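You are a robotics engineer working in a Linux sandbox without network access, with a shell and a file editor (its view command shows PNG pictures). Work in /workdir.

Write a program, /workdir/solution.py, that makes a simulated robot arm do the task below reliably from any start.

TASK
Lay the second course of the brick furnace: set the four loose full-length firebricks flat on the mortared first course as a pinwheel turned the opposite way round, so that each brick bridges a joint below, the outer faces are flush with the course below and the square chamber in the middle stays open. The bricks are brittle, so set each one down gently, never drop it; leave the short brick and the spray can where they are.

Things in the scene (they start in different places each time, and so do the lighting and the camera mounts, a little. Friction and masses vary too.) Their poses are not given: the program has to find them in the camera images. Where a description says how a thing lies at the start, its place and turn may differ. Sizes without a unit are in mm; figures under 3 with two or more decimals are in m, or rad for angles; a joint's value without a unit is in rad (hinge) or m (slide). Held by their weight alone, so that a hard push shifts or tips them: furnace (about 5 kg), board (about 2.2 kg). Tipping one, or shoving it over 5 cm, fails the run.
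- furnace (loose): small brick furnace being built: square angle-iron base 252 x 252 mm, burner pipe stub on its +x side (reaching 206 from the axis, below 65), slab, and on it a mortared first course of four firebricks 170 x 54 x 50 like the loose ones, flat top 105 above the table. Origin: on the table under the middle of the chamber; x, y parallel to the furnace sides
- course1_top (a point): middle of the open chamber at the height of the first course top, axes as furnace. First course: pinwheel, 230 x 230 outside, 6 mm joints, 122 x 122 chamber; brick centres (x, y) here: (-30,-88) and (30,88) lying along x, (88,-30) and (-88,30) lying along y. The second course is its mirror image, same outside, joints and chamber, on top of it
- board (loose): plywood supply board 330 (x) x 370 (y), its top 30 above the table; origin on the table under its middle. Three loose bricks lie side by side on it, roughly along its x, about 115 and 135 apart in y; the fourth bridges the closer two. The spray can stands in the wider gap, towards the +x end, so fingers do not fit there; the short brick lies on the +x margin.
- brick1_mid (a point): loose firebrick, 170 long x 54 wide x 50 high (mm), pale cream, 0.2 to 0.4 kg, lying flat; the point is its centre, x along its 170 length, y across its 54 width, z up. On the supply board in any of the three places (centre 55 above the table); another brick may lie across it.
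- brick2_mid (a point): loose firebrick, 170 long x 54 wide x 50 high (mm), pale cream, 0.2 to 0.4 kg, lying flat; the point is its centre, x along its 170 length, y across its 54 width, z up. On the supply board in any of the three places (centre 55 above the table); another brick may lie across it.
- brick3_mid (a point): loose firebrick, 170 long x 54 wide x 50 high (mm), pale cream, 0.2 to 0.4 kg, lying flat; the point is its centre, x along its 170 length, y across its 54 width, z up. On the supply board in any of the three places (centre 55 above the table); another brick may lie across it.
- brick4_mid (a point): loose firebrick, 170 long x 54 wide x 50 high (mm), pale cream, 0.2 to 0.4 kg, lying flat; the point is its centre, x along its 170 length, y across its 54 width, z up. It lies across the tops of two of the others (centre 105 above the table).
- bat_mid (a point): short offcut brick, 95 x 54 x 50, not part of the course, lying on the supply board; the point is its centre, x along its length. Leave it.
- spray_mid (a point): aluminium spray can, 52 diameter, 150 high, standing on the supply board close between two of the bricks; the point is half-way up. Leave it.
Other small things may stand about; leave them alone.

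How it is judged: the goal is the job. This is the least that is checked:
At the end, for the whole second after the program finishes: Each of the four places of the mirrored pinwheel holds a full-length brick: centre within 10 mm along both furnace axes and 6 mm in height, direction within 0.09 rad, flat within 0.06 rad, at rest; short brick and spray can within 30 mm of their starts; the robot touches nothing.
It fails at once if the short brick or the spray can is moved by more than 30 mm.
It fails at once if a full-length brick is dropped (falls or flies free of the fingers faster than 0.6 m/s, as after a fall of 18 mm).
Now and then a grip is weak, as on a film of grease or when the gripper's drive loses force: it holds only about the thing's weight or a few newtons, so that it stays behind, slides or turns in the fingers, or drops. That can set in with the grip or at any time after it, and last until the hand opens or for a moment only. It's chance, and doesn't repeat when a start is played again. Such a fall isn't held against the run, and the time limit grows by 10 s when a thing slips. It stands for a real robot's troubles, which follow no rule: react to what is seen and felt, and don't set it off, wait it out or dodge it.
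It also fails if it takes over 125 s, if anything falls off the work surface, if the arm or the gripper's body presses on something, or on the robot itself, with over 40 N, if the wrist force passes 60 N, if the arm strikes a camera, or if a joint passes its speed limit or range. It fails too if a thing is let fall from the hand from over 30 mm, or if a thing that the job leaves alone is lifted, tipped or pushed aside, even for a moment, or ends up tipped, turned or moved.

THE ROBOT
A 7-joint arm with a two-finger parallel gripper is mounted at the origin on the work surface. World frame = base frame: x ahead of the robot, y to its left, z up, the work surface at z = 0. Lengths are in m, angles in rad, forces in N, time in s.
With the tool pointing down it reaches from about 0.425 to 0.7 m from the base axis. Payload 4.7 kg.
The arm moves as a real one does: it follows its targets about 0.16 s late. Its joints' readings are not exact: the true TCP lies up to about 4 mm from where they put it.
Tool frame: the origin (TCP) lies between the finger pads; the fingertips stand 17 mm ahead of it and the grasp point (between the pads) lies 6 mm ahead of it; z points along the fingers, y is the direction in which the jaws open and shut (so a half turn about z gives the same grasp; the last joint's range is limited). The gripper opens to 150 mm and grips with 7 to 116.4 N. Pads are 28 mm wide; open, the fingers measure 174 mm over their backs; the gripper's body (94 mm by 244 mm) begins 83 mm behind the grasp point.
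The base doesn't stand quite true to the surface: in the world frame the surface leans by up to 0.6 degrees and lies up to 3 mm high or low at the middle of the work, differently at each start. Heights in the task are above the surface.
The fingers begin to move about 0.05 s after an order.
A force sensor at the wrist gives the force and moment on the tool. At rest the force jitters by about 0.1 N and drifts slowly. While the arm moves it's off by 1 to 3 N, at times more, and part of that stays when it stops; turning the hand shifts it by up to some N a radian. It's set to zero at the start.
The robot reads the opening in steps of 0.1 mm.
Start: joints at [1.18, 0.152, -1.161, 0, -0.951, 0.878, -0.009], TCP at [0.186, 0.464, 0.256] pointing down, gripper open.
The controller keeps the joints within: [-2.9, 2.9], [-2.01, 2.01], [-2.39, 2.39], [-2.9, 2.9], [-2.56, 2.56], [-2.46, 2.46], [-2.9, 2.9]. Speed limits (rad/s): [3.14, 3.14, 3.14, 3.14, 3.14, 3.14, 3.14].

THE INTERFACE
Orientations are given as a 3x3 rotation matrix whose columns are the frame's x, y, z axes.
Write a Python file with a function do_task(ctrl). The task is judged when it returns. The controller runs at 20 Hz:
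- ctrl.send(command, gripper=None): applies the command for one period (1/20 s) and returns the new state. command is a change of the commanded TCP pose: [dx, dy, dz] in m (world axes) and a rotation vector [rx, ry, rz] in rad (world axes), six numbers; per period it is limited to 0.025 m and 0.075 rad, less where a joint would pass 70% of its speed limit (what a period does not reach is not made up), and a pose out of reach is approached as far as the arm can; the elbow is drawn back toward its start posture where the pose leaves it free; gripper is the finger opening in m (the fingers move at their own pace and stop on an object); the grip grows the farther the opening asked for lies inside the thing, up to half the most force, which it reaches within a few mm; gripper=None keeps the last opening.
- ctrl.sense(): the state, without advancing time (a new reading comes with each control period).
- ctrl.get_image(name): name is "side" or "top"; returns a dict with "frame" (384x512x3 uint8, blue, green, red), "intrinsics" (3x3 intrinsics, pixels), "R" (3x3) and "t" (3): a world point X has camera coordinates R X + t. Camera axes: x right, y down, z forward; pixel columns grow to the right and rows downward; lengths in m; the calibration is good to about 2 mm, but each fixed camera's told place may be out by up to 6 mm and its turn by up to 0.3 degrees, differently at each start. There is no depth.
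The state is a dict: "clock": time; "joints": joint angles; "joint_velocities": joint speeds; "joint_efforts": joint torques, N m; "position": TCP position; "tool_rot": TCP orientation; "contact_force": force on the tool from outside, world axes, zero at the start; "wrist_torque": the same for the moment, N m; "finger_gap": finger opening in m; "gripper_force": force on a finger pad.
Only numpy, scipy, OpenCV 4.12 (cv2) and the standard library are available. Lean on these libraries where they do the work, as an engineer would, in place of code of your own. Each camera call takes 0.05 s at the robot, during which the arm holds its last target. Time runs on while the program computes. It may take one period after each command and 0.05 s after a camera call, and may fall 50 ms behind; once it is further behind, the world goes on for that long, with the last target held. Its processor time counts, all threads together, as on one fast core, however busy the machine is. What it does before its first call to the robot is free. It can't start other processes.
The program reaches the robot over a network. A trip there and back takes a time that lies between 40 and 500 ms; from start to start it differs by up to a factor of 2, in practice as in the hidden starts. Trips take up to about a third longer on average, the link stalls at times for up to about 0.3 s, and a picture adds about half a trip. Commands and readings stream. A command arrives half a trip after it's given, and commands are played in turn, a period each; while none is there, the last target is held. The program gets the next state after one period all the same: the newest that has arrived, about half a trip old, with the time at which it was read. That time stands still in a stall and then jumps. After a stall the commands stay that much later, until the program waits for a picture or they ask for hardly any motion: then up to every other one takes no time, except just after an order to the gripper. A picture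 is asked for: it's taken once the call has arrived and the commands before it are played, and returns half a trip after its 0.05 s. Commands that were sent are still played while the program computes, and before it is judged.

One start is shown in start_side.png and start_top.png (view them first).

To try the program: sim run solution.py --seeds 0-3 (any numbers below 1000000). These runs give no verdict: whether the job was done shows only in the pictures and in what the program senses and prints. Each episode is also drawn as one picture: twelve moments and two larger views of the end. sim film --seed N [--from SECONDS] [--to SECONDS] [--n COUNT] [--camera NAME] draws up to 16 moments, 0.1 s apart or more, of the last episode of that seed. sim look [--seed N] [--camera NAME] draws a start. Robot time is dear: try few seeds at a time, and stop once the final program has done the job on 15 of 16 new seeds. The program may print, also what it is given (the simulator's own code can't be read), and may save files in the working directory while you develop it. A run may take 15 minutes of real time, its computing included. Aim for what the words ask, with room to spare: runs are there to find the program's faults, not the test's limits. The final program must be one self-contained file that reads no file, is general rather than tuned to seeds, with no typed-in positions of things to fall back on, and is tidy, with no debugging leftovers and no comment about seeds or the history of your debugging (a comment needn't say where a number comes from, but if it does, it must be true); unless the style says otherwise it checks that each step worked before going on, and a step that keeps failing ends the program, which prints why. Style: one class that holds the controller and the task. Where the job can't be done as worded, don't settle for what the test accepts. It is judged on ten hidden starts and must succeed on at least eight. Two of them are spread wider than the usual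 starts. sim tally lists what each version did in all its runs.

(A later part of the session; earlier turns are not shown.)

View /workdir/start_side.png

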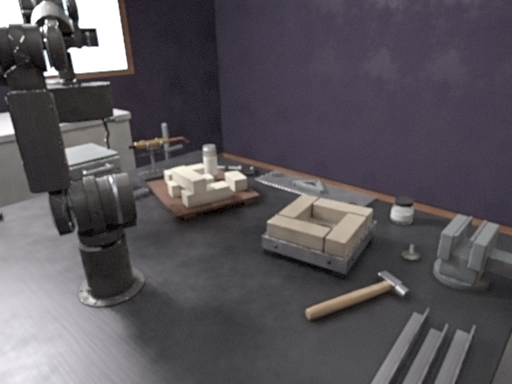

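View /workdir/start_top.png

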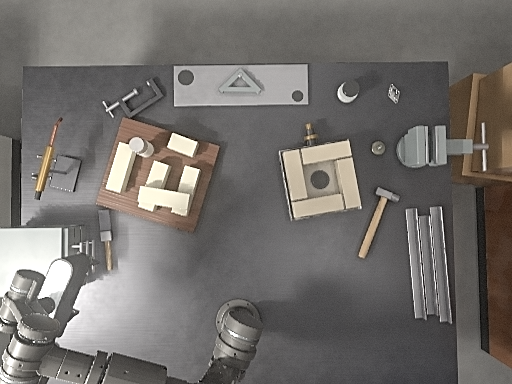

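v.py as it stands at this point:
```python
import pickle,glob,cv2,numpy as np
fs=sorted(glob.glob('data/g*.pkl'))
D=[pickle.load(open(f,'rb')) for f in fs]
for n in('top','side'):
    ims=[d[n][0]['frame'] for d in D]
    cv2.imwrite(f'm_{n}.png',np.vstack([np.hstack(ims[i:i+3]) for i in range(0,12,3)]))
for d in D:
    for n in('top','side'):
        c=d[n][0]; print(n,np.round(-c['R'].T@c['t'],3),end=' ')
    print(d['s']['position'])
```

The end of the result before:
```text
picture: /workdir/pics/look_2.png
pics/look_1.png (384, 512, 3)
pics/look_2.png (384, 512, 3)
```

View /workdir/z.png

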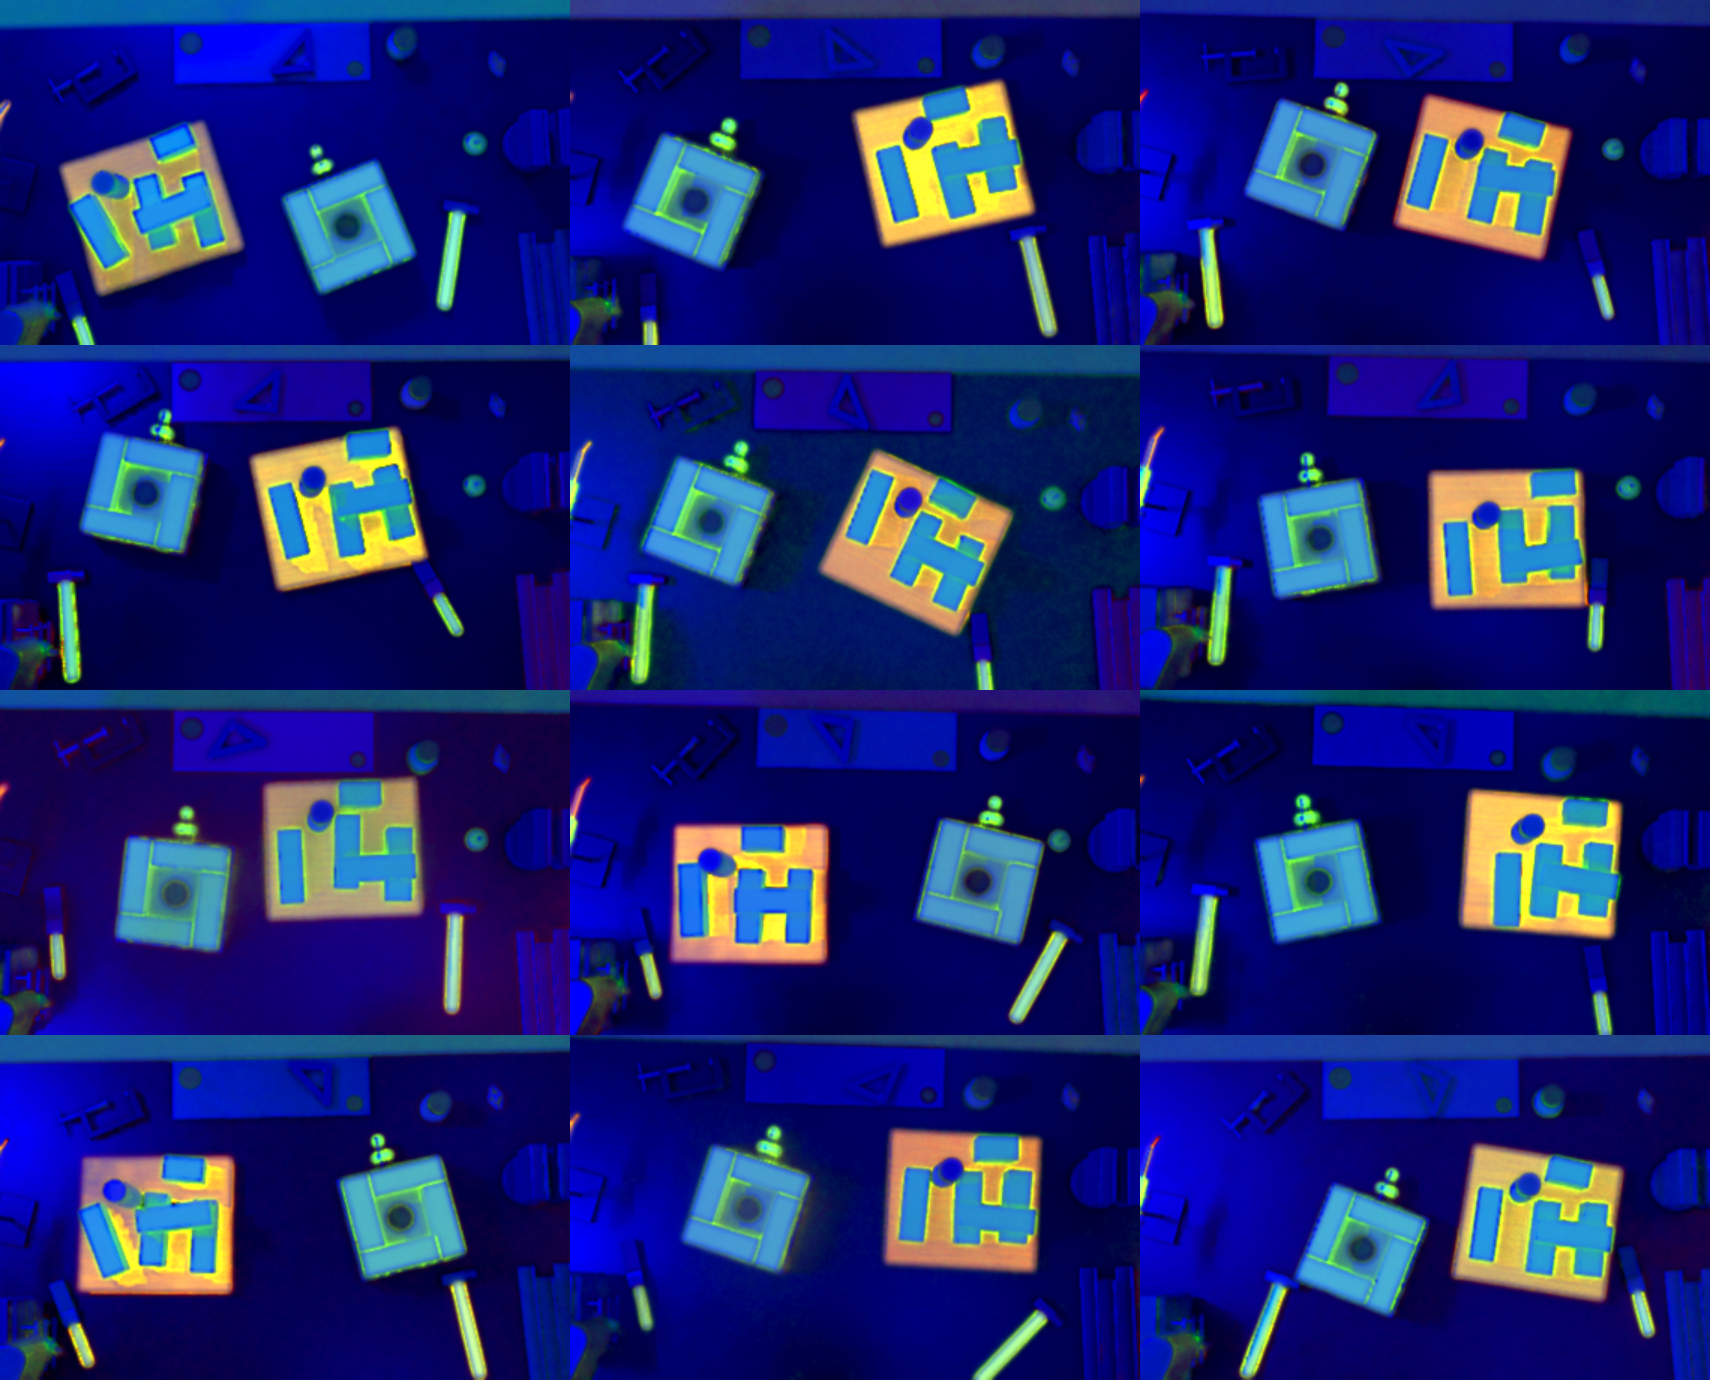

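```bash
cd /workdir; cat > vis.py <<'E'
import cv2
import numpy as np
from scipy.optimize import minimize
from scipy.spatial.transform import Rotation

BRICK = np.array([0.170, 0.054, 0.050])
BAT = np.array([0.095, 0.054, 0.050])
BOARD = np.array([0.330, 0.370, 0.030])
COURSE_TOP = 0.105
CAN_RADIUS, CAN_TOP = 0.026, 0.180
FIRST_COURSE = [(-0.030, -0.088, 0), (0.088, -0.030, np.pi / 2), (0.030, 0.088, 0), (-0.088, 0.030, np.pi / 2)]
SEARCH_AREA = np.array([[0.10, -0.75], [0.95, 0.75]])
CORNERS = np.array([[x, y, z] for x in (-.5, .5) for y in (-.5, .5) for z in (-.5, .5)])

from collections import namedtuple
Box = namedtuple("Box", "pos rot size")
View = namedtuple("View", "P eye grey pale cream wood")


def turn(yaw):
    c, s = np.cos(yaw), np.sin(yaw)
    return np.array([[c, -s, 0], [s, c, 0], [0, 0, 1.0]])


def heading(rot):
    return np.arctan2(rot[1, 0], rot[0, 0])


def wrap(angle, period=2 * np.pi):
    return (angle + period / 2) % period - period / 2


def flat_box(x, y, yaw, top, size):
    return Box(np.array([x, y, top - size[2] / 2]), turn(yaw), size)


def course(pose, layout, top):
    x, y, yaw = pose
    return [flat_box(*(turn(yaw)[:2, :2] @ (u, v) + (x, y)), yaw + a, top, BRICK) for u, v, a in layout]


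def ramp(value, low, high):
    return np.clip((value - low) / (high - low), 0, 1)


def make_view(image):
    frame = image["frame"].astype(np.float32)
    smooth = cv2.GaussianBlur(frame, (0, 0), 0.7)
    blue, green, red = cv2.split(smooth)
    level = smooth.mean(axis=2) + 10
    yellowness, redness = (green - blue) / level, (red - green) / level
    yellowness -= np.median(yellowness[::4, ::4])
    redness -= np.median(redness[::4, ::4])
    pale = ramp(yellowness, 0.025, 0.05) * ramp(level, 110, 150) * ramp(redness, 0.17, 0.13)
    return View(P=image["intrinsics"] @ np.column_stack([image["R"], image["t"]]),
                eye=-image["R"].T @ image["t"],
                grey=cv2.GaussianBlur(cv2.cvtColor(frame, cv2.COLOR_BGR2GRAY), (0, 0), 0.6),
                pale=pale, cream=pale * ramp(redness, 0.07, 0.05), wood=ramp(redness, 0.10, 0.15))


def project(view, points):
    uvw = points @ view.P[:, :3].T + view.P[:, 3]
    return uvw[..., :2] / uvw[..., 2:]


def sample(layer, pixels):
    values = ndimage.map_coordinates(layer, pixels.reshape(-1, 2).T[::-1], order=1, mode="nearest")
    return values.reshape(pixels.shape[:-1])
from scipy import ndimage


def match(view, layer, height, template, yaws, area=SEARCH_AREA, cell=0.005, count=1):
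    """Best (score, x, y, yaw) of a template laid over the plane z = height. template(u, v) gives weights."""
    xs, ys = (np.arange(lo, hi, cell) for lo, hi in area.T)
    grid = np.stack(np.meshgrid(xs, ys, [height], indexing="ij"), axis=-1)[:, :, 0]
    plan = cv2.remap(layer, project(view, grid).astype(np.float32), None, cv2.INTER_LINEAR)
    reach, weights = template
    k = int(reach / cell) + 1
    dx, dy = np.mgrid[-k:k + 1, -k:k + 1] * cell
    scores = []
    for yaw in yaws:
        w = weights(dx * np.cos(yaw) + dy * np.sin(yaw), dy * np.cos(yaw) - dx * np.sin(yaw))
        w = np.where(w > 0, w / w[w > 0].sum(), w / max(-w[w < 0].sum(), 1e-9))
        scores.append(cv2.filter2D(plan, -1, w.astype(np.float32), borderType=cv2.BORDER_CONSTANT))
    scores = np.array(scores)
    found = []
    for _ in range(count):
        a, i, j = np.unravel_index(scores.argmax(), scores.shape)
        found.append((scores[a, i, j], xs[i], ys[j], yaws[a]))
        near = int(0.03 / cell)
        scores[np.abs(wrap(yaws - yaws[a], np.pi)) < 0.5, max(i - near, 0):i + near + 1, max(j - near, 0):j + near + 1] = -1
    return found


def rectangle(size, rim=0.015):
    def weights(u, v):
        outside = np.maximum(np.abs(u) - size[0] / 2, np.abs(v) - size[1] / 2)
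        return 1.0 * (outside < 0) - ((outside > 0) & (outside < rim))
    return np.hypot(*size[:2]) / 2 + 1.5 * rim, weights


def ring():
    def weights(u, v):
        d = np.maximum(np.abs(u), np.abs(v))
        return 1.0 * ((d > 0.061) & (d < 0.115)) - 3.0 * (d < 0.03) - ((d > 0.115) & (d < 0.14))
    return 0.2, weights


def hidden(view, points, boxes):
    """Which points have one of the boxes between them and the camera."""
    blocked = np.zeros(len(points), bool)
    for box in boxes:
        origin = (view.eye - box.pos) @ box.rot
        ray = (points - view.eye) @ box.rot + 1e-12
        a, b = (-box.size / 2 - origin) / ray, (box.size / 2 - origin) / ray
        enter, leave = np.minimum(a, b).max(axis=1), np.maximum(a, b).min(axis=1)
        blocked |= (enter < leave) & (enter < 0.997)
    return blocked


def rim_points(size):
    """Points round the top face of a box, with their outward normals, in its own frame."""
    points, normals = [], []
    for axis in (0, 1):
        span = size[1 - axis] / 2 - 0.006
        for sign in (-1, 1):
            for s in np.linspace(-span, span, 14 if axis else 10):
                p = [0, 0, size[2] / 2]
                p[axis], p[1 - axis] = sign * size[axis] / 2, s
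                points.append(p)
                normals.append(sign * np.eye(3)[axis])
    return np.array(points), np.array(normals)


def edge_scorer(view, boxes, others=()):
    """Function rating shifts (dx, dy, dyaw) of a group of boxes by the contrast along their outlines."""
    centre = np.mean([b.pos for b in boxes], axis=0)
    tops, feet, normals = [], [], []
    for box in boxes:
        p, n = rim_points(box.size)
        top, n = p @ box.rot.T + box.pos, n @ box.rot.T
        facing = ((view.eye - top) * n).sum(axis=1) > 0
        foot = top - np.outer(facing, box.rot[:, 2] * box.size[2])
        rest = [b for b in [*boxes, *others] if b is not box]
        covered = hidden(view, foot, rest)
        foot[covered] = top[covered]
        seen = ~hidden(view, top, rest)
        tops.append(top[seen]), feet.append(foot[seen]), normals.append(n[seen])
    edges, normals = np.array([np.vstack(tops), np.vstack(feet)]) - centre, np.vstack(normals)
    probes = np.array([edges - 0.0025 * normals, edges + 0.0025 * normals])

    def score(shifts):
        shifts = np.atleast_2d(shifts)
        dx, dy, dyaw = shifts.T[:, :, None, None, None]
        c, s = np.cos(dyaw), np.sin(dyaw)
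        x, y, z = np.moveaxis(probes, -1, 0)
        moved = np.stack(np.broadcast_arrays(c * x - s * y + dx, s * x + c * y + dy, z), axis=-1) + centre
        level = sample(view.grey, project(view, moved))
        step = (level[:, 0] - level[:, 1]).max(axis=1)
        return (np.sqrt(np.maximum(step, 0) + 10) - np.sqrt(10)).sum(axis=1) / max(len(normals), 1)
    return score


def best_shift(score, reach, swing):
    shift, best = np.zeros(3), 0
    step = np.array([0.002, 0.002, 0.025])
    counts = np.ceil(np.array([reach, reach, swing]) / step)
    for _ in range(4):
        grid = np.stack(np.meshgrid(*[np.arange(-n, n + 1) for n in counts]), axis=-1).reshape(-1, 3)
        trials = shift + grid * step
        values = score(trials)
        shift, best = trials[values.argmax()], values.max()
        step, counts = step / 2.5, (2, 2, 2)
    return shift, best


def refine(view, box, others=(), reach=0.010, swing=0.1):
    (dx, dy, dyaw), score = best_shift(edge_scorer(view, [box], others), reach, swing)
    return Box(box.pos + (dx, dy, 0), turn(dyaw) @ box.rot, box.size), score


def fill(view, layer, box, others=()):
    """Mean of a colour layer over the visible part of a box's top."""
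    u, v = np.meshgrid(np.linspace(-.45, .45, 16), np.linspace(-.33, .33, 5))
    points = (np.column_stack([u.ravel(), v.ravel(), np.full(u.size, .5)]) * box.size) @ box.rot.T + box.pos
    points = points[~hidden(view, points, others)]
    return sample(layer, project(view, points)).mean() if len(points) else 0.0


def blank(view, layer, boxes, margin=0.004):
    """Copy of a layer with the boxes' silhouettes cleared."""
    layer = layer.copy()
    for box in boxes:
        outline = project(view, (CORNERS * (box.size + 2 * margin)) @ box.rot.T + box.pos)
        cv2.fillConvexPoly(layer, cv2.convexHull(np.round(outline * 16).astype(np.int32)), 0, shift=4)
    return layer


def find_furnace(view):
    score, *pose = match(view, view.pale - view.cream, COURSE_TOP, ring(), np.radians(np.arange(-45, 45, 5)))[0]
    shift, contrast = best_shift(edge_scorer(view, course(pose, FIRST_COURSE, COURSE_TOP)), 0.012, 0.075)
    return pose + shift, score, contrast


def find_board(view):
    score, x, y, yaw = match(view, np.maximum(view.wood, view.cream), BOARD[2], rectangle(BOARD, 0.025), np.radians(np.arange(-90, 90, 3)), cell=0.008)[0]
    return flat_box(x, y, yaw, BOARD[2], BOARD), score


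def around(point, reach):
    return np.array([point[:2] - reach, point[:2] + reach])


def find_supply(view, board):
    area, yaw0 = around(board.pos, 0.28), heading(board.rot)
    spread = np.radians(np.arange(-35, 36, 5))
    lower = []
    for s, x, y, yaw in match(view, view.cream, 0.080, rectangle(BRICK), yaw0 + spread, area, 0.004, 3):
        lower.append(flat_box(x, y, yaw, 0.080, BRICK))
    s, x, y, yaw = match(view, view.cream, 0.130, rectangle(BRICK), yaw0 + np.pi / 2 + spread, area, 0.004)[0]
    upper, su = refine(view, flat_box(x, y, yaw, 0.130, BRICK), reach=0.02)
    fits = [refine(view, b, [upper], reach=0.014) for b in lower]
    bricks = [upper] + [f[0] for f in fits]
    s, x, y, yaw = match(view, blank(view, view.cream, bricks), 0.080, rectangle(BAT), np.radians(np.arange(0, 180, 10)), area)[0]
    bat, sb = refine(view, flat_box(x, y, yaw, 0.080, BAT), bricks)
    return bricks, bat, [su] + [f[1] for f in fits] + [sb]


def find_can(view, board, boxes):
    metal = blank(view, (1 - view.wood) * (1 - view.pale) * ramp(view.grey, 70, 110), boxes, margin=-0.004)
    u, v = np.meshgrid(np.arange(-0.14, 0.15, 0.003), np.arange(-0.14, 0.15, 0.003))
    spots = np.column_stack([u.ravel(), v.ravel(), np.zeros(u.size)]) @ board.rot.T + (*board.pos[:2], 0)
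    angles = np.linspace(0, 2 * np.pi, 24, endpoint=False)
    circle = np.column_stack([np.cos(angles), np.sin(angles), 0 * angles])
    body = np.vstack([circle[::3] * 0.018 + (0, 0, z) for z in (0.04, 0.11, CAN_TOP)])
    rating = sample(metal, project(view, spots[:, None] + body)).mean(axis=1)
    spots = spots[rating > 0.7 * rating.max()]
    inner, outer = (sample(view.grey, project(view, spots[:, None] + circle * r + (0, 0, CAN_TOP))) for r in (CAN_RADIUS - 0.004, CAN_RADIUS + 0.002))
    return spots[np.sqrt(np.abs(inner - outer)).mean(axis=1).argmax(), :2], rating.max()
E
cat > tv.py <<'E'
import pickle,glob,cv2,numpy as np,time,sys
from vis import *
cv2.setNumThreads(1)
np.set_printoptions(precision=3,suppress=True,linewidth=200)
fs=sorted(glob.glob('data/g*.pkl'))
D=[pickle.load(open(f,'rb')) for f in fs]
def draw(im,view,b,S,col):
    p=project(view,(CORNERS*b.size)@b.rot.T+b.pos)
    p=np.round(((p+.5)*S-.5)*16).astype(np.int32)
    cv2.polylines(im,[p[[1,3,7,5]]],True,col,1,cv2.LINE_AA,4)
o=[]
for d in D:
  for k in (1,0):
    t=time.time();v=make_view(d['top'][k])
    f,s,c=find_furnace(v);bd,sb=find_board(v);br,bat,ss=find_supply(v,bd);can,sc=find_can(v,bd,br+[bat])
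    cur=np.array([f]+[[*b.pos[:2],heading(b.rot)] for b in br])
    if k==1: prev=cur
  print(f,np.array([s,c,sb,sc]),np.array(ss),'%.2fs'%(time.time()-t),'rep',np.abs(cur-prev).max(0)*1000)
  print('    ',bd.pos[:2],round(heading(bd.rot),2),[(((b.pos-bd.pos)@bd.rot)[:2]*1000).round().tolist()+[round(float(wrap(heading(b.rot)-heading(bd.rot),np.pi)),2)] for b in br+[bat]],((can-bd.pos[:2])@bd.rot[:2,:2]*1000).round())
  S=4;im=cv2.resize(d['top'][0]['frame'],None,fx=S,fy=S,interpolation=cv2.INTER_CUBIC)
  for b in br+[bat,bd]+course(f,FIRST_COURSE,COURSE_TOP):draw(im,v,b,S,(255,0,0))
  p=project(v,np.array([*can,.18]));cv2.circle(im,tuple(((p+.5)*S).astype(int)),int(.026/1.25*385*S),(0,0,255))
  for c,w in((bd.pos,260),(np.array([*f[:2],.1]),200)):
    p=(project(v,c)*S).astype(int);o.append(im[p[1]-240:p[1]+240,p[0]-w:p[0]+w])
for j in range(2):
  cv2.imwrite(f'z{j}.png',np.vstack([np.hstack(o[i:i+4]) for i in range(12*j,12*j+12,4)]))
E
python3 tv.py
```

View /workdir/z0.png

View /workdir/z1.png

```text
[ 0.425 -0.183  0.357] [0.849 6.021 0.855 0.585] [5.487 7.382 7.742 6.955 6.788] 0.43s rep [0.128 0.    0.   ]
     [0.484 0.29 ] 0.31 [[-32.0, -61.0, -1.53], [-19.0, 130.0, 0.22], [-51.0, -121.0, -0.04], [-18.0, -11.0, -0.06], [125.0, -105.0, -1.49]] [148. -98.]
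[ 0.496  0.326 -0.39 ] [0.482 5.889 0.848 0.837] [4.015 8.506 7.663 6.568 2.226] 0.43s rep [0. 0. 0.]
     [ 0.588 -0.262] 0.21 [[120.0, -56.0, -1.51], [-31.0, 121.0, 0.04], [-51.0, -11.0, 0.04], [-15.0, -126.0, -0.06], [-33.0, -71.0, 0.06]] [67. 52.]
[ 0.579  0.222 -0.326] [0.352 6.098 0.832 0.902] [2.51  8.105 6.938 6.304 2.302] 0.47s rep [13.424 53.808 52.8  ]
     [ 0.556 -0.19 ] -0.21 [[118.0, -39.0, 1.54], [-19.0, 134.0, -0.05], [-20.0, -15.0, -0.02], [-21.0, -129.0, 0.04], [-9.0, -75.0, 0.13]] [61. 52.]
[0.307 0.344 0.073] [0.128 1.298 0.852 0.695] [4.323 8.602 6.936 6.61  1.857] 0.42s rep [1.232 0.128 2.4  ]
     [ 0.572 -0.182] 0.21 [[118.0, -49.0, 1.54], [-6.0, 129.0, 0.03], [-34.0, -6.0, -0.06], [-20.0, -124.0, 0.02], [-17.0, -61.0, 0.01]] [64. 58.]
[ 0.55   0.318 -0.343] [0.148 6.21  0.875 0.995] [4.023 7.95  7.123 6.132 1.703] 0.43s rep [0.512 0.064 1.6  ]
     [ 0.508 -0.182] -0.42 [[116.0, -66.0, 1.53], [26.0, 138.0, 0.05], [-19.0, -4.0, -0.01], [-30.0, -119.0, 0.02], [-31.0, -55.0, 0.11]] [67. 61.]
[0.483 0.226 0.2  ] [0.163 6.255 0.828 0.956] [4.128 7.941 6.444 5.835 2.026] 0.43s rep [0.192 0.    4.8  ]
     [ 0.492 -0.23 ] 0.05 [[123.0, -127.0, -1.52], [-43.0, 127.0, 0.04], [-17.0, -4.0, 0.02], [-10.0, -120.0, -0.03], [-64.0, -67.0, 0.16]] [52. 64.]
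[ 0.333 -0.547 -0.042] [0.142 1.54  0.789 0.444] [4.001 7.277 6.305 4.171 4.045] 0.43s rep [16.848  0.64  20.4  ]
     [ 0.604 -0.19 ] 0.05 [[113.0, -1.0, 1.55], [-45.0, 125.0, 0.01], [-15.0, -11.0, -0.06], [-30.0, 125.0, 0.01], [-12.0, -138.0, 0.02]] [64. 52.]
[ 0.518 -0.318 -0.22 ] [0.706 6.57  0.857 0.687] [6.007 6.84  7.83  7.564 7.156] 0.45s rep [0.064 0.    0.   ]
     [0.476 0.226] 0.0 [[-19.0, -70.0, -1.54], [-22.0, 129.0, 0.09], [-28.0, -125.0, -0.01], [-32.0, -8.0, -0.01], [129.0, -31.0, -1.54]] [61. 61.]
[0.505 0.195 0.224] [0.864 6.155 0.783 0.649] [5.369 7.957 8.006 7.609 6.739] 0.42s rep [154.912  42.    110.666]
     [ 0.564 -0.342] -0.05 [[-42.0, -71.0, 1.47], [-72.0, 83.0, 0.04], [-44.0, -8.0, -0.03], [-32.0, -128.0, -0.03], [126.0, -92.0, 1.55]] [67. 55.]
[ 0.537 -0.322  0.219] [0.648 6.315 0.79  0.711] [6.532 7.052 7.259 7.097 6.99 ] 0.41s rep [0.128 0.128 3.2  ]
     [0.532 0.266] -0.05 [[18.0, -54.0, -1.42], [-39.0, 123.0, 0.41], [-23.0, -118.0, -0.0], [-9.0, 1.0, -0.04], [138.0, -64.0, 1.5]] [67. 67.]
[ 0.526  0.204 -0.285] [0.743 5.916 0.877 0.924] [3.713 7.821 6.374 6.003 1.89 ] 0.43s rep [0.128 0.    1.6  ]
     [ 0.564 -0.318] -0.05 [[117.0, -84.0, -1.49], [-25.0, 121.0, -0.02], [-22.0, -8.0, 0.03], [-11.0, -123.0, -0.01], [-61.0, -69.0, 0.1]] [52. 55.]
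[ 0.456  0.122 -0.378] [0.173 6.006 0.862 0.736] [2.835 8.127 7.197 4.639 3.472] 0.43s rep [ 4.336 24.592  9.   ]
     [ 0.524 -0.31 ] -0.16 [[112.0, -24.0, 1.55], [-31.0, 130.0, 0.0], [-42.0, -10.0, 0.0], [-8.0, 130.0, 0.01], [9.0, -128.0, 0.24]] [61. 58.]
```

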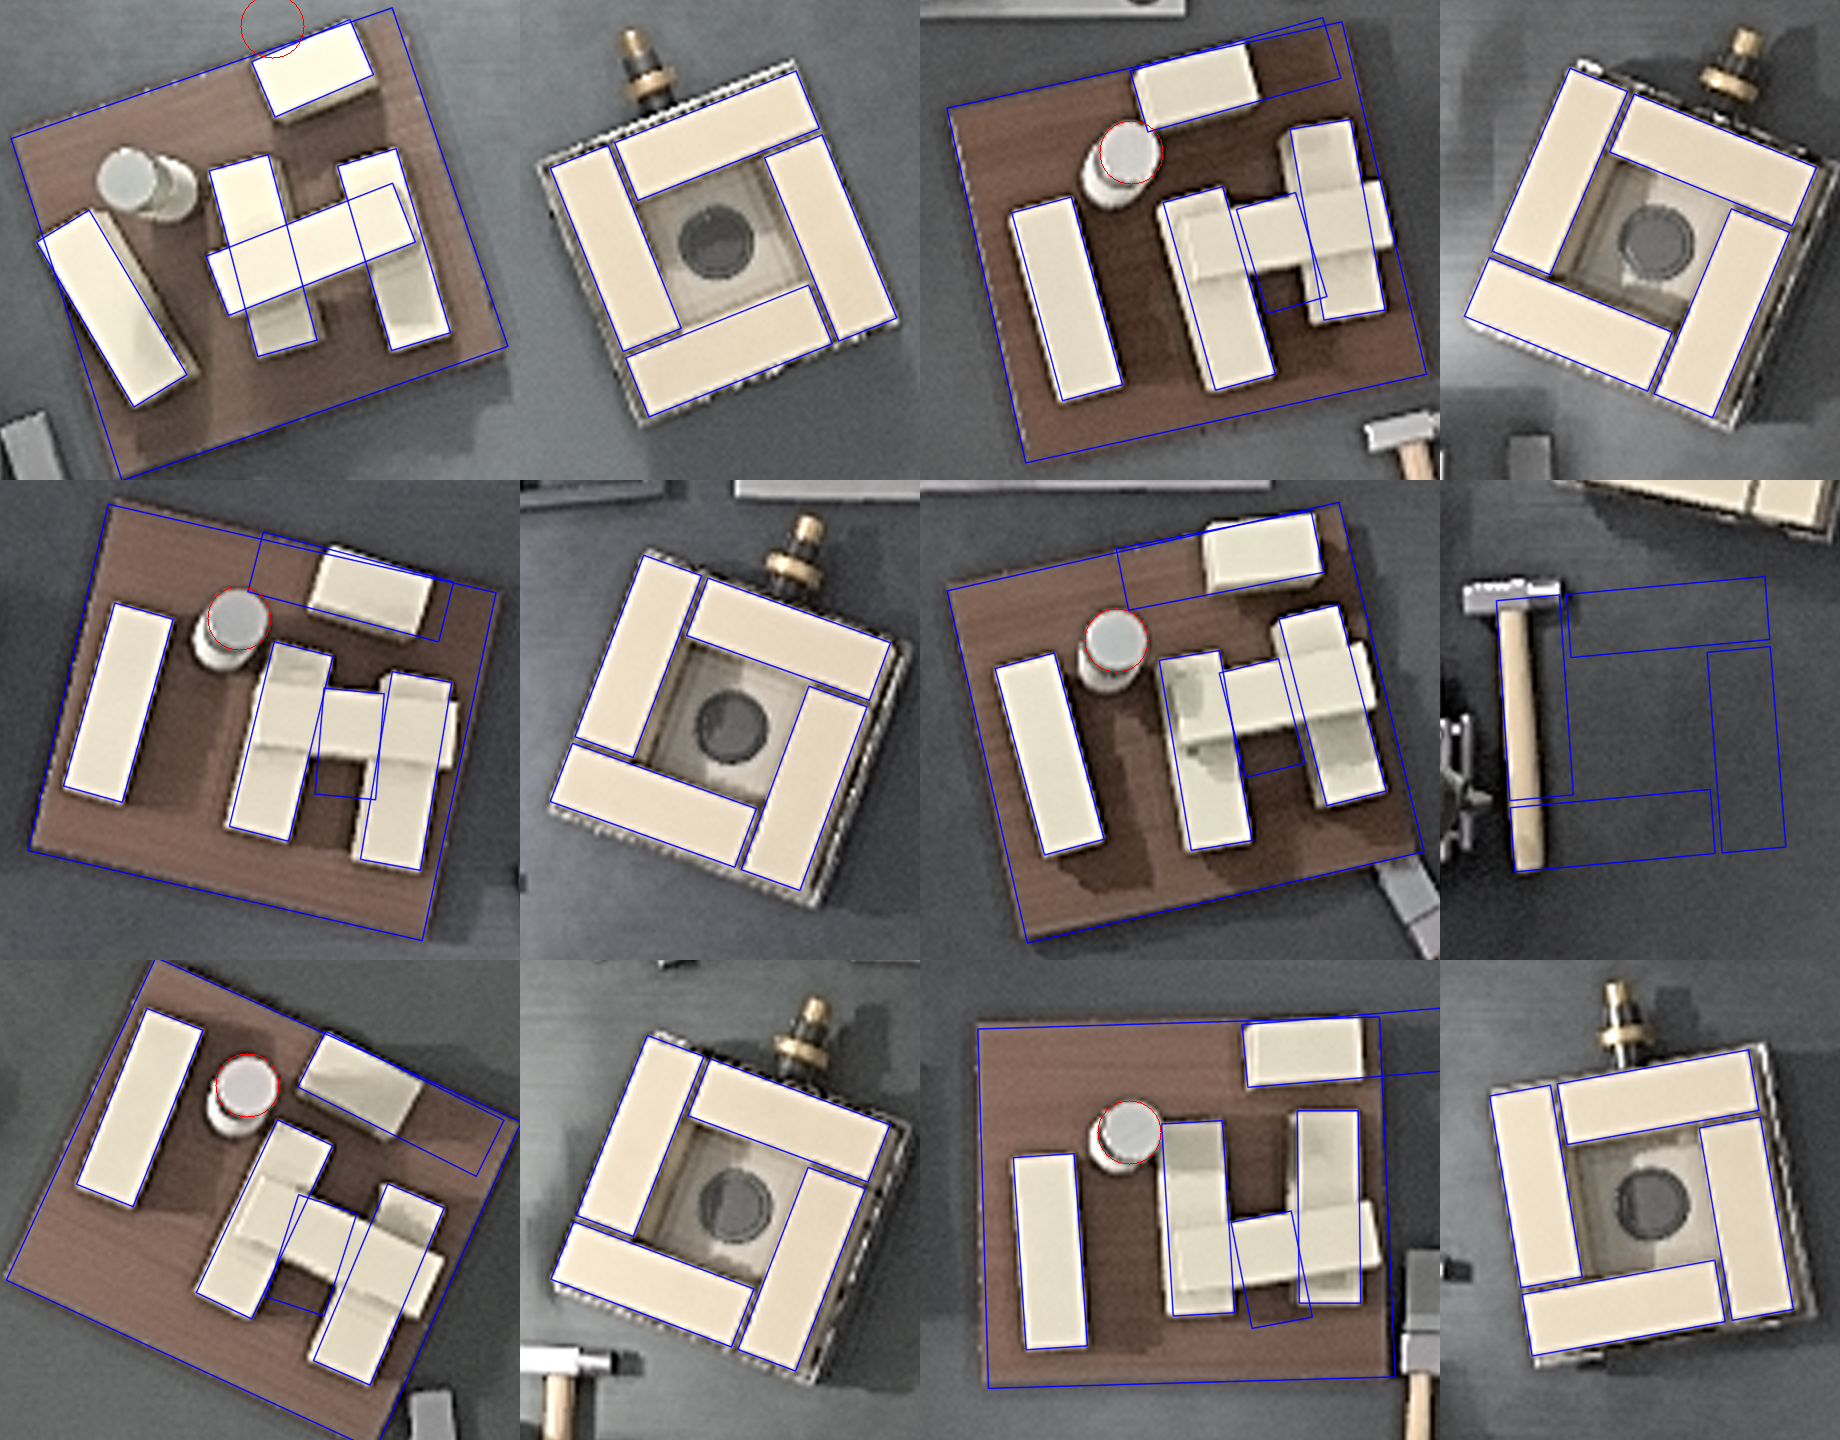

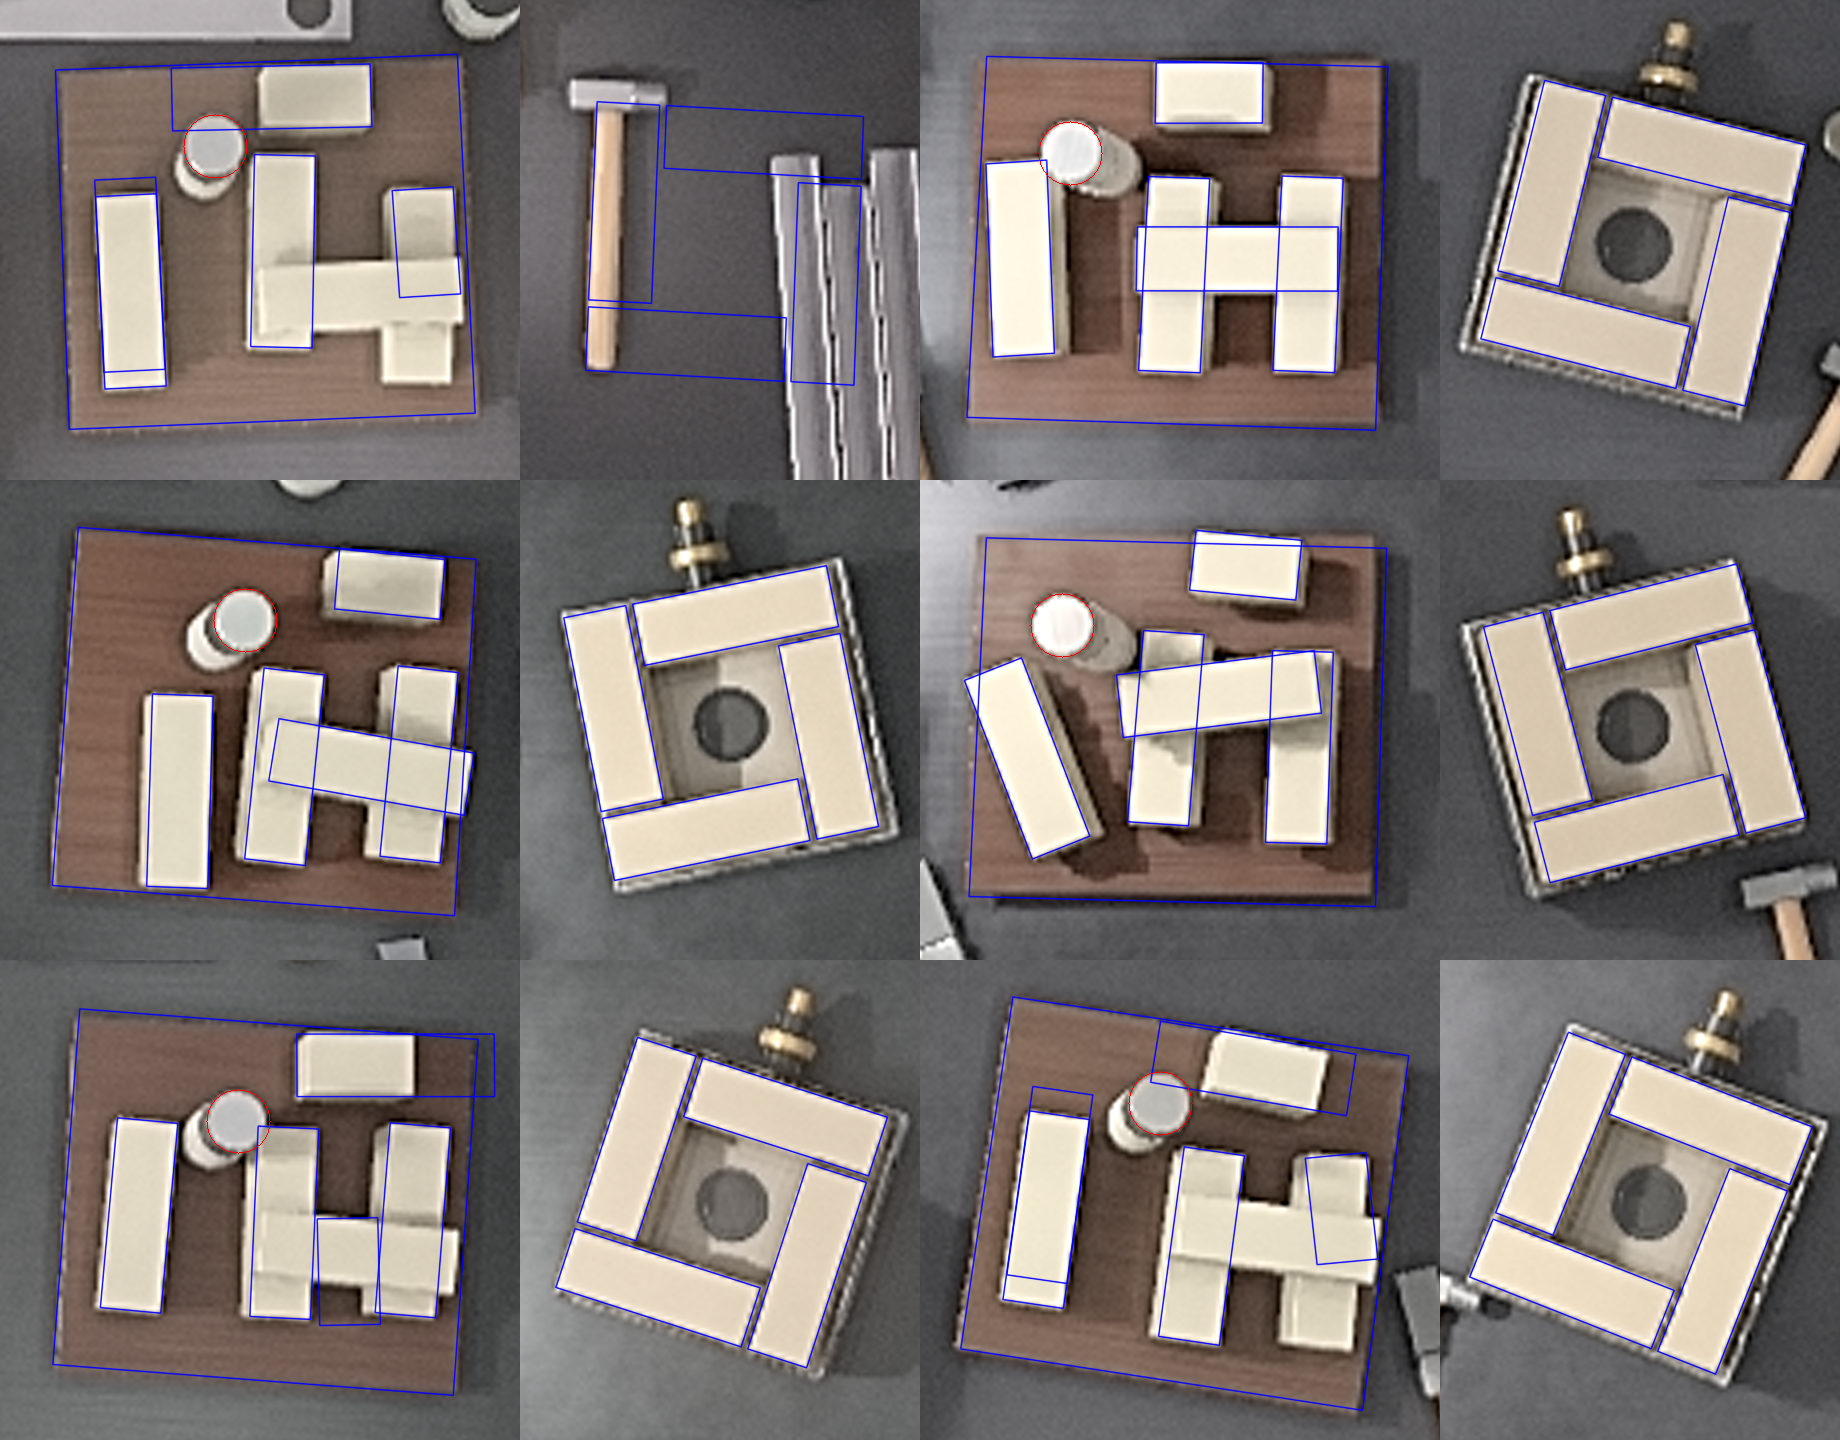

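```bash
cd /workdir; python3 - <<'E'
s=open('vis.py').read()
s=s.replace("w = np.where(w > 0, w / w[w > 0].sum(), w / max(-w[w < 0].sum(), 1e-9))","w = np.where(w > 0, w / w[w > 0].sum(), -0.35 * w / w[w < 0].sum())")
s=s.replace("def find_furnace(view):\n    score, *pose = match(view, view.pale - view.cream,","def find_furnace(view, board):\n    score, *pose = match(view, blank(view, view.pale, [board], 0.02),")
s=s.replace("np.maximum(view.wood, view.cream)","view.wood + 0.5 * view.pale")
s=s.replace("match(view, view.cream,","match(view, pale,").replace("blank(view, view.cream, bricks)","blank(view, pale, bricks)")
s=s.replace("    lower = []\n","    pale = view.pale - blank(view, view.pale, [board._replace(size=BOARD + (0, 0, 0.1))], 0.02)\n    lower = []\n")
s=s.replace("yaws - yaws[a], np.pi)) < 0.5, max","yaws - yaws[a], np.pi)) < 0.7, max").replace("near = int(0.03 / cell)","near = int(0.05 / cell)")
s=s.replace("np.arange(-0.14, 0.15, 0.003), np.arange(-0.14, 0.15, 0.003)","np.arange(-0.125, 0.126, 0.0025), np.arange(-0.12, 0.121, 0.0025)")
open('vis.py','w').write(s)
s=open('tv.py').read()
s=s.replace("f,s,c=find_furnace(v);bd,sb=find_board(v);","bd,sb=find_board(v);f,s,c=find_furnace(v,bd);")
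open('tv.py','w').write(s)
E
python3 tv.py
cat > probe.py <<'E'
import numpy as np, pickle
from scipy.spatial.transform import Rotation as Ro
exec(open('/workdir/vis.py').read())
def do_task(ctrl):
    np.set_printoptions(precision=4,suppress=True,linewidth=200)
    s=ctrl.sense(); log=[]; ims=[]
    st=dict(p=s['position'].copy(),R=s['tool_rot'].copy(),s=s,g=0.1,tag='')
    print(s['clock'],s['position'])
    def step(p,R):
        st['s']=ctrl.send(np.r_[p-st['p'],Ro.from_matrix(R@st['R'].T).as_rotvec()],st['g']); st['p']=p; st['R']=R
        log.append((st['tag'],p,R,st['g'],st['s']))
    def hold(n):
        for i in range(n): step(st['p'],st['R'])
    def go(p,yaw,T,tag,h=20):
        st['tag']=tag
        p=np.array(p);R=turn(yaw)@np.diag([1,-1,-1]);p0=st['p'];R0=st['R'];rv=Ro.from_matrix(R@R0.T).as_rotvec()
        n=int(T*20)
        for i in range(1,n+1):
            a=.5-.5*np.cos(np.pi*i/n); step(p0+a*(p-p0),Ro.from_rotvec(a*rv).as_matrix()@R0)
        hold(h); s=st['s']
        print(tag,round(s['clock'],2),p,'err',(s['position']-p)*1000,Ro.from_matrix(s['tool_rot']@R.T).as_rotvec(),'F',s['contact_force'],s['wrist_torque'],s['joints'])
    def pic():
        ims.append((ctrl.get_image('top'),ctrl.get_image('side'),st['s']))
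    pic(); v=make_view(ims[0][0]); bd,_=find_board(v); f,_,_=find_furnace(v,bd); br,bat,_=find_supply(v,bd)
    b=br[0]; az=np.arctan2(b.pos[1],b.pos[0]); yaw=az+np.pi+wrap(heading(b.rot)-az,np.pi)
    go([*b.pos[:2],.27],yaw,2.5,'over'); pic()
    go([*b.pos[:2],.108],yaw,1.5,'down')
    st['tag']='close'
    for g in np.arange(.1,.044,-.001): st['g']=g; hold(1)
    hold(15)
    go([*b.pos[:2],.20],yaw,1.2,'lift'); pic()
    t=course(f,[(.03,-.088,0)],.155)[0]; az=np.arctan2(t.pos[1],t.pos[0]); yaw=az+np.pi+wrap(heading(t.rot)-az,np.pi)
    go([*t.pos[:2],.20],yaw,2.5,'carry'); pic()
    go([*t.pos[:2],.145],yaw,1,'pre')
    st['tag']='touch'
    for i in range(80):
        step(st['p']-[0,0,.0004],st['R'])
        if st['s']['contact_force'][2]>5:break
    hold(20);pic()
    st['tag']='open';st['g']=.08;hold(20)
    go([*t.pos[:2],.27],yaw,1.,'up');pic()
    go([*br[1].pos[:2],.27],yaw,2.,'back');pic()
    pickle.dump((log,ims),open('/workdir/probe.pkl','wb'))
E
sim run probe.py --seeds 0
```

```text
[ 0.425 -0.183  0.357] [0.931 6.021 0.736 0.188] [5.487 7.382 7.492 6.955 6.788] 0.43s rep [0.128 0.    0.   ]
     [0.484 0.29 ] 0.31 [[-32.0, -61.0, -1.53], [-19.0, 130.0, 0.22], [-51.0, -122.0, -0.04], [-18.0, -11.0, -0.06], [125.0, -105.0, -1.49]] [125. -50.]
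[ 0.496  0.327 -0.39 ] [0.93  5.889 0.732 0.845] [5.043 8.506 8.48  7.917 7.418] 0.43s rep [0.032 0.128 1.6  ]
     [ 0.588 -0.262] 0.21 [[-19.0, -69.0, 1.53], [-31.0, 121.0, 0.04], [-51.0, -11.0, 0.04], [-15.0, -125.0, -0.05], [128.0, -35.0, -1.55]] [68. 53.]
[ 0.579  0.222 -0.326] [0.945 6.097 0.735 0.918] [5.893 8.105 7.7   7.711 7.37 ] 0.46s rep [0.128 0.128 0.   ]
     [ 0.556 -0.19 ] -0.21 [[4.0, -69.0, -1.47], [-19.0, 134.0, -0.05], [-20.0, -15.0, -0.02], [-21.0, -129.0, 0.04], [130.0, -66.0, 1.47]] [60. 53.]
[ 0.61   0.282 -0.229] [0.924 6.153 0.726 0.697] [5.836 8.602 7.669 8.297 7.565] 0.43s rep [0.128 0.    1.6  ]
     [ 0.572 -0.182] 0.21 [[-3.0, -66.0, 1.54], [-6.0, 129.0, 0.03], [-34.0, -6.0, -0.06], [-19.0, -124.0, 0.02], [129.0, -98.0, 1.44]] [65. 58.]
[ 0.55   0.318 -0.343] [0.932 6.21  0.74  0.997] [5.368 7.95  7.945 7.701 6.716] 0.44s rep [0.512 0.064 0.   ]
     [ 0.508 -0.182] -0.42 [[-17.0, -69.0, 1.56], [26.0, 138.0, 0.05], [-19.0, -4.0, -0.01], [-30.0, -119.0, 0.02], [127.0, -32.0, 1.51]] [68. 60.]
[0.483 0.226 0.2  ] [0.937 6.255 0.729 0.959] [5.012 7.941 7.108 7.096 7.595] 0.42s rep [0.128 0.    3.2  ]
     [ 0.492 -0.222] 0.0 [[-42.0, -72.0, -1.39], [-49.0, 117.0, 0.09], [-17.0, -13.0, 0.08], [-4.0, -128.0, 0.02], [134.0, -109.0, -1.5]] [50. 55.]
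[ 0.486  0.206 -0.097] [0.926 5.211 0.656 0.593] [5.01  7.277 7.027 6.745 6.338] 0.42s rep [0.128 0.    0.   ]
     [ 0.596 -0.19 ] 0.05 [[-51.0, -72.0, -1.56], [-37.0, 124.0, 0.01], [-6.0, -12.0, -0.06], [-41.0, -133.0, -0.06], [130.0, -48.0, 1.54]] [73. 53.]
[ 0.518 -0.318 -0.221] [0.927 6.57  0.747 0.687] [6.007 7.801 6.84  7.564 7.158] 0.46s rep [0.    0.032 0.   ]
     [0.476 0.226] 0.0 [[-19.0, -70.0, -1.54], [-28.0, -124.0, -0.0], [-22.0, 129.0, 0.09], [-32.0, -8.0, -0.01], [129.0, -31.0, -1.54]] [63. 60.]
[0.505 0.195 0.224] [0.93  6.155 0.736 0.649] [5.369 7.957 8.006 7.609 6.739] 0.46s rep [0.064 0.    0.   ]
     [ 0.564 -0.342] -0.05 [[-42.0, -71.0, 1.47], [-72.0, 83.0, 0.04], [-44.0, -8.0, -0.03], [-32.0, -128.0, -0.03], [126.0, -92.0, 1.55]] [68. 55.]
[ 0.537 -0.322  0.219] [0.918 6.315 0.73  0.719] [6.532 7.052 7.214 7.097 6.993] 0.44s rep [0.256 0.128 3.2  ]
     [0.532 0.266] -0.05 [[18.0, -54.0, -1.42], [-39.0, 122.0, 0.41], [-23.0, -118.0, 0.0], [-9.0, 1.0, -0.04], [137.0, -64.0, 1.52]] [68. 68.]
[ 0.526  0.205 -0.285] [0.937 5.915 0.737 0.928] [5.339 7.821 7.006 7.289 7.043] 0.45s rep [0.128 0.    1.6  ]
     [ 0.564 -0.318] -0.05 [[-45.0, -62.0, 1.54], [-25.0, 121.0, -0.02], [-22.0, -8.0, 0.03], [-11.0, -123.0, -0.01], [126.0, -66.0, -1.53]] [53. 58.]
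[ 0.456  0.122 -0.378] [0.939 6.005 0.718 0.818] [5.724 8.127 7.982 7.754 7.377] 0.44s rep [0.    0.048 0.   ]
     [ 0.524 -0.31 ] -0.16 [[-29.0, -62.0, -1.56], [-31.0, 130.0, 0.0], [-42.0, -10.0, 0.0], [-30.0, -123.0, 0.04], [122.0, -49.0, 1.48]] [60. 58.]
seed 0: ran (32.35 s, 0.34 s of it while the program computed)
  peaks (forces smoothed over 0.04 s; joint_speed as a share of its limit): {'wrist_N': 9.35, 'joint_speed': 0.42}
  printed:
    0.0 [0.1837 0.463  0.2516]
    over 4.61 [ 0.5842 -0.333   0.27  ] err [-10.3212  27.5692   3.6984] [-0.0123  0.0017  0.0533] F [ 0.4196 -5.4181  0.0071] [-0.1425 -0.0089  0.0622] [-0.4886  0.6092 -0.5812 -0.0124 -0.7435  1.2031  0.8582]
    down 8.03 [ 0.5842 -0.333   0.108 ] err [-10.6245  26.921    2.9703] [-0.0129  0.0025  0.0538] F [ 0.5094 -5.512   0.0016] [-0.154  -0.0063  0.0655] [-0.4893  0.587  -0.9697 -0.0124 -0.7232  0.8575  0.8614]
    lift 13.83 [ 0.5842 -0.333   0.2   ] err [-11.3832  27.9417   3.8415] [-0.0108  0.0034  0.0539] F [ 0.31   -5.5381 -2.695 ] [-0.0532 -0.0081  0.06  ] [-0.4892  0.5782 -0.7725 -0.0113 -0.7662  1.0224  0.8591]
    carry 18.22 [0.4902 0.2337 0.2   ] err [-10.3661  26.7146   3.3011] [-0.0091 -0.009   0.0532] F [ 2.2436 -3.2248 -2.5426] [-0.0382  0.048   0.0238] [ 0.4986  0.2699 -1.153  -0.0124 -0.8819  0.833   0.8339]
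    pre 21.09 [0.4902 0.2337 0.145 ] err [-6.7402 29.3267  5.4821] [-0.0025 -0.0206  0.0478] F [ 2.2429 -3.6638  6.748 ] [-0.4063 -0.8238 -0.0296] [ 0.499   0.2799 -1.2628 -0.0116 -0.8536  0.728   0.8414]
    up 26.07 [0.4902 0.2337 0.27  ] err [-11.0505  27.4958   3.1269] [-0.0082 -0.0078  0.0541] F [ 2.3577 -3.193   0.1847] [-0.0944 -0.0366  0.0288] [ 0.4994  0.2815 -0.98   -0.0113 -0.9051  0.9718  0.8322]
    back 29.99 [ 0.5322 -0.1506  0.27  ] err [-10.7565  27.2844   3.3258] [-0.0086 -0.0086  0.0543] F [ 2.2326 -2.7865 -0.0661] [-0.0836 -0.0326  0.0326] [-0.2358  0.2453 -1.0206 -0.0064 -0.9157  0.9495  0.0983]
seed 0 drawn, picture: /workdir/pics/film_13_0.png
1 run
```

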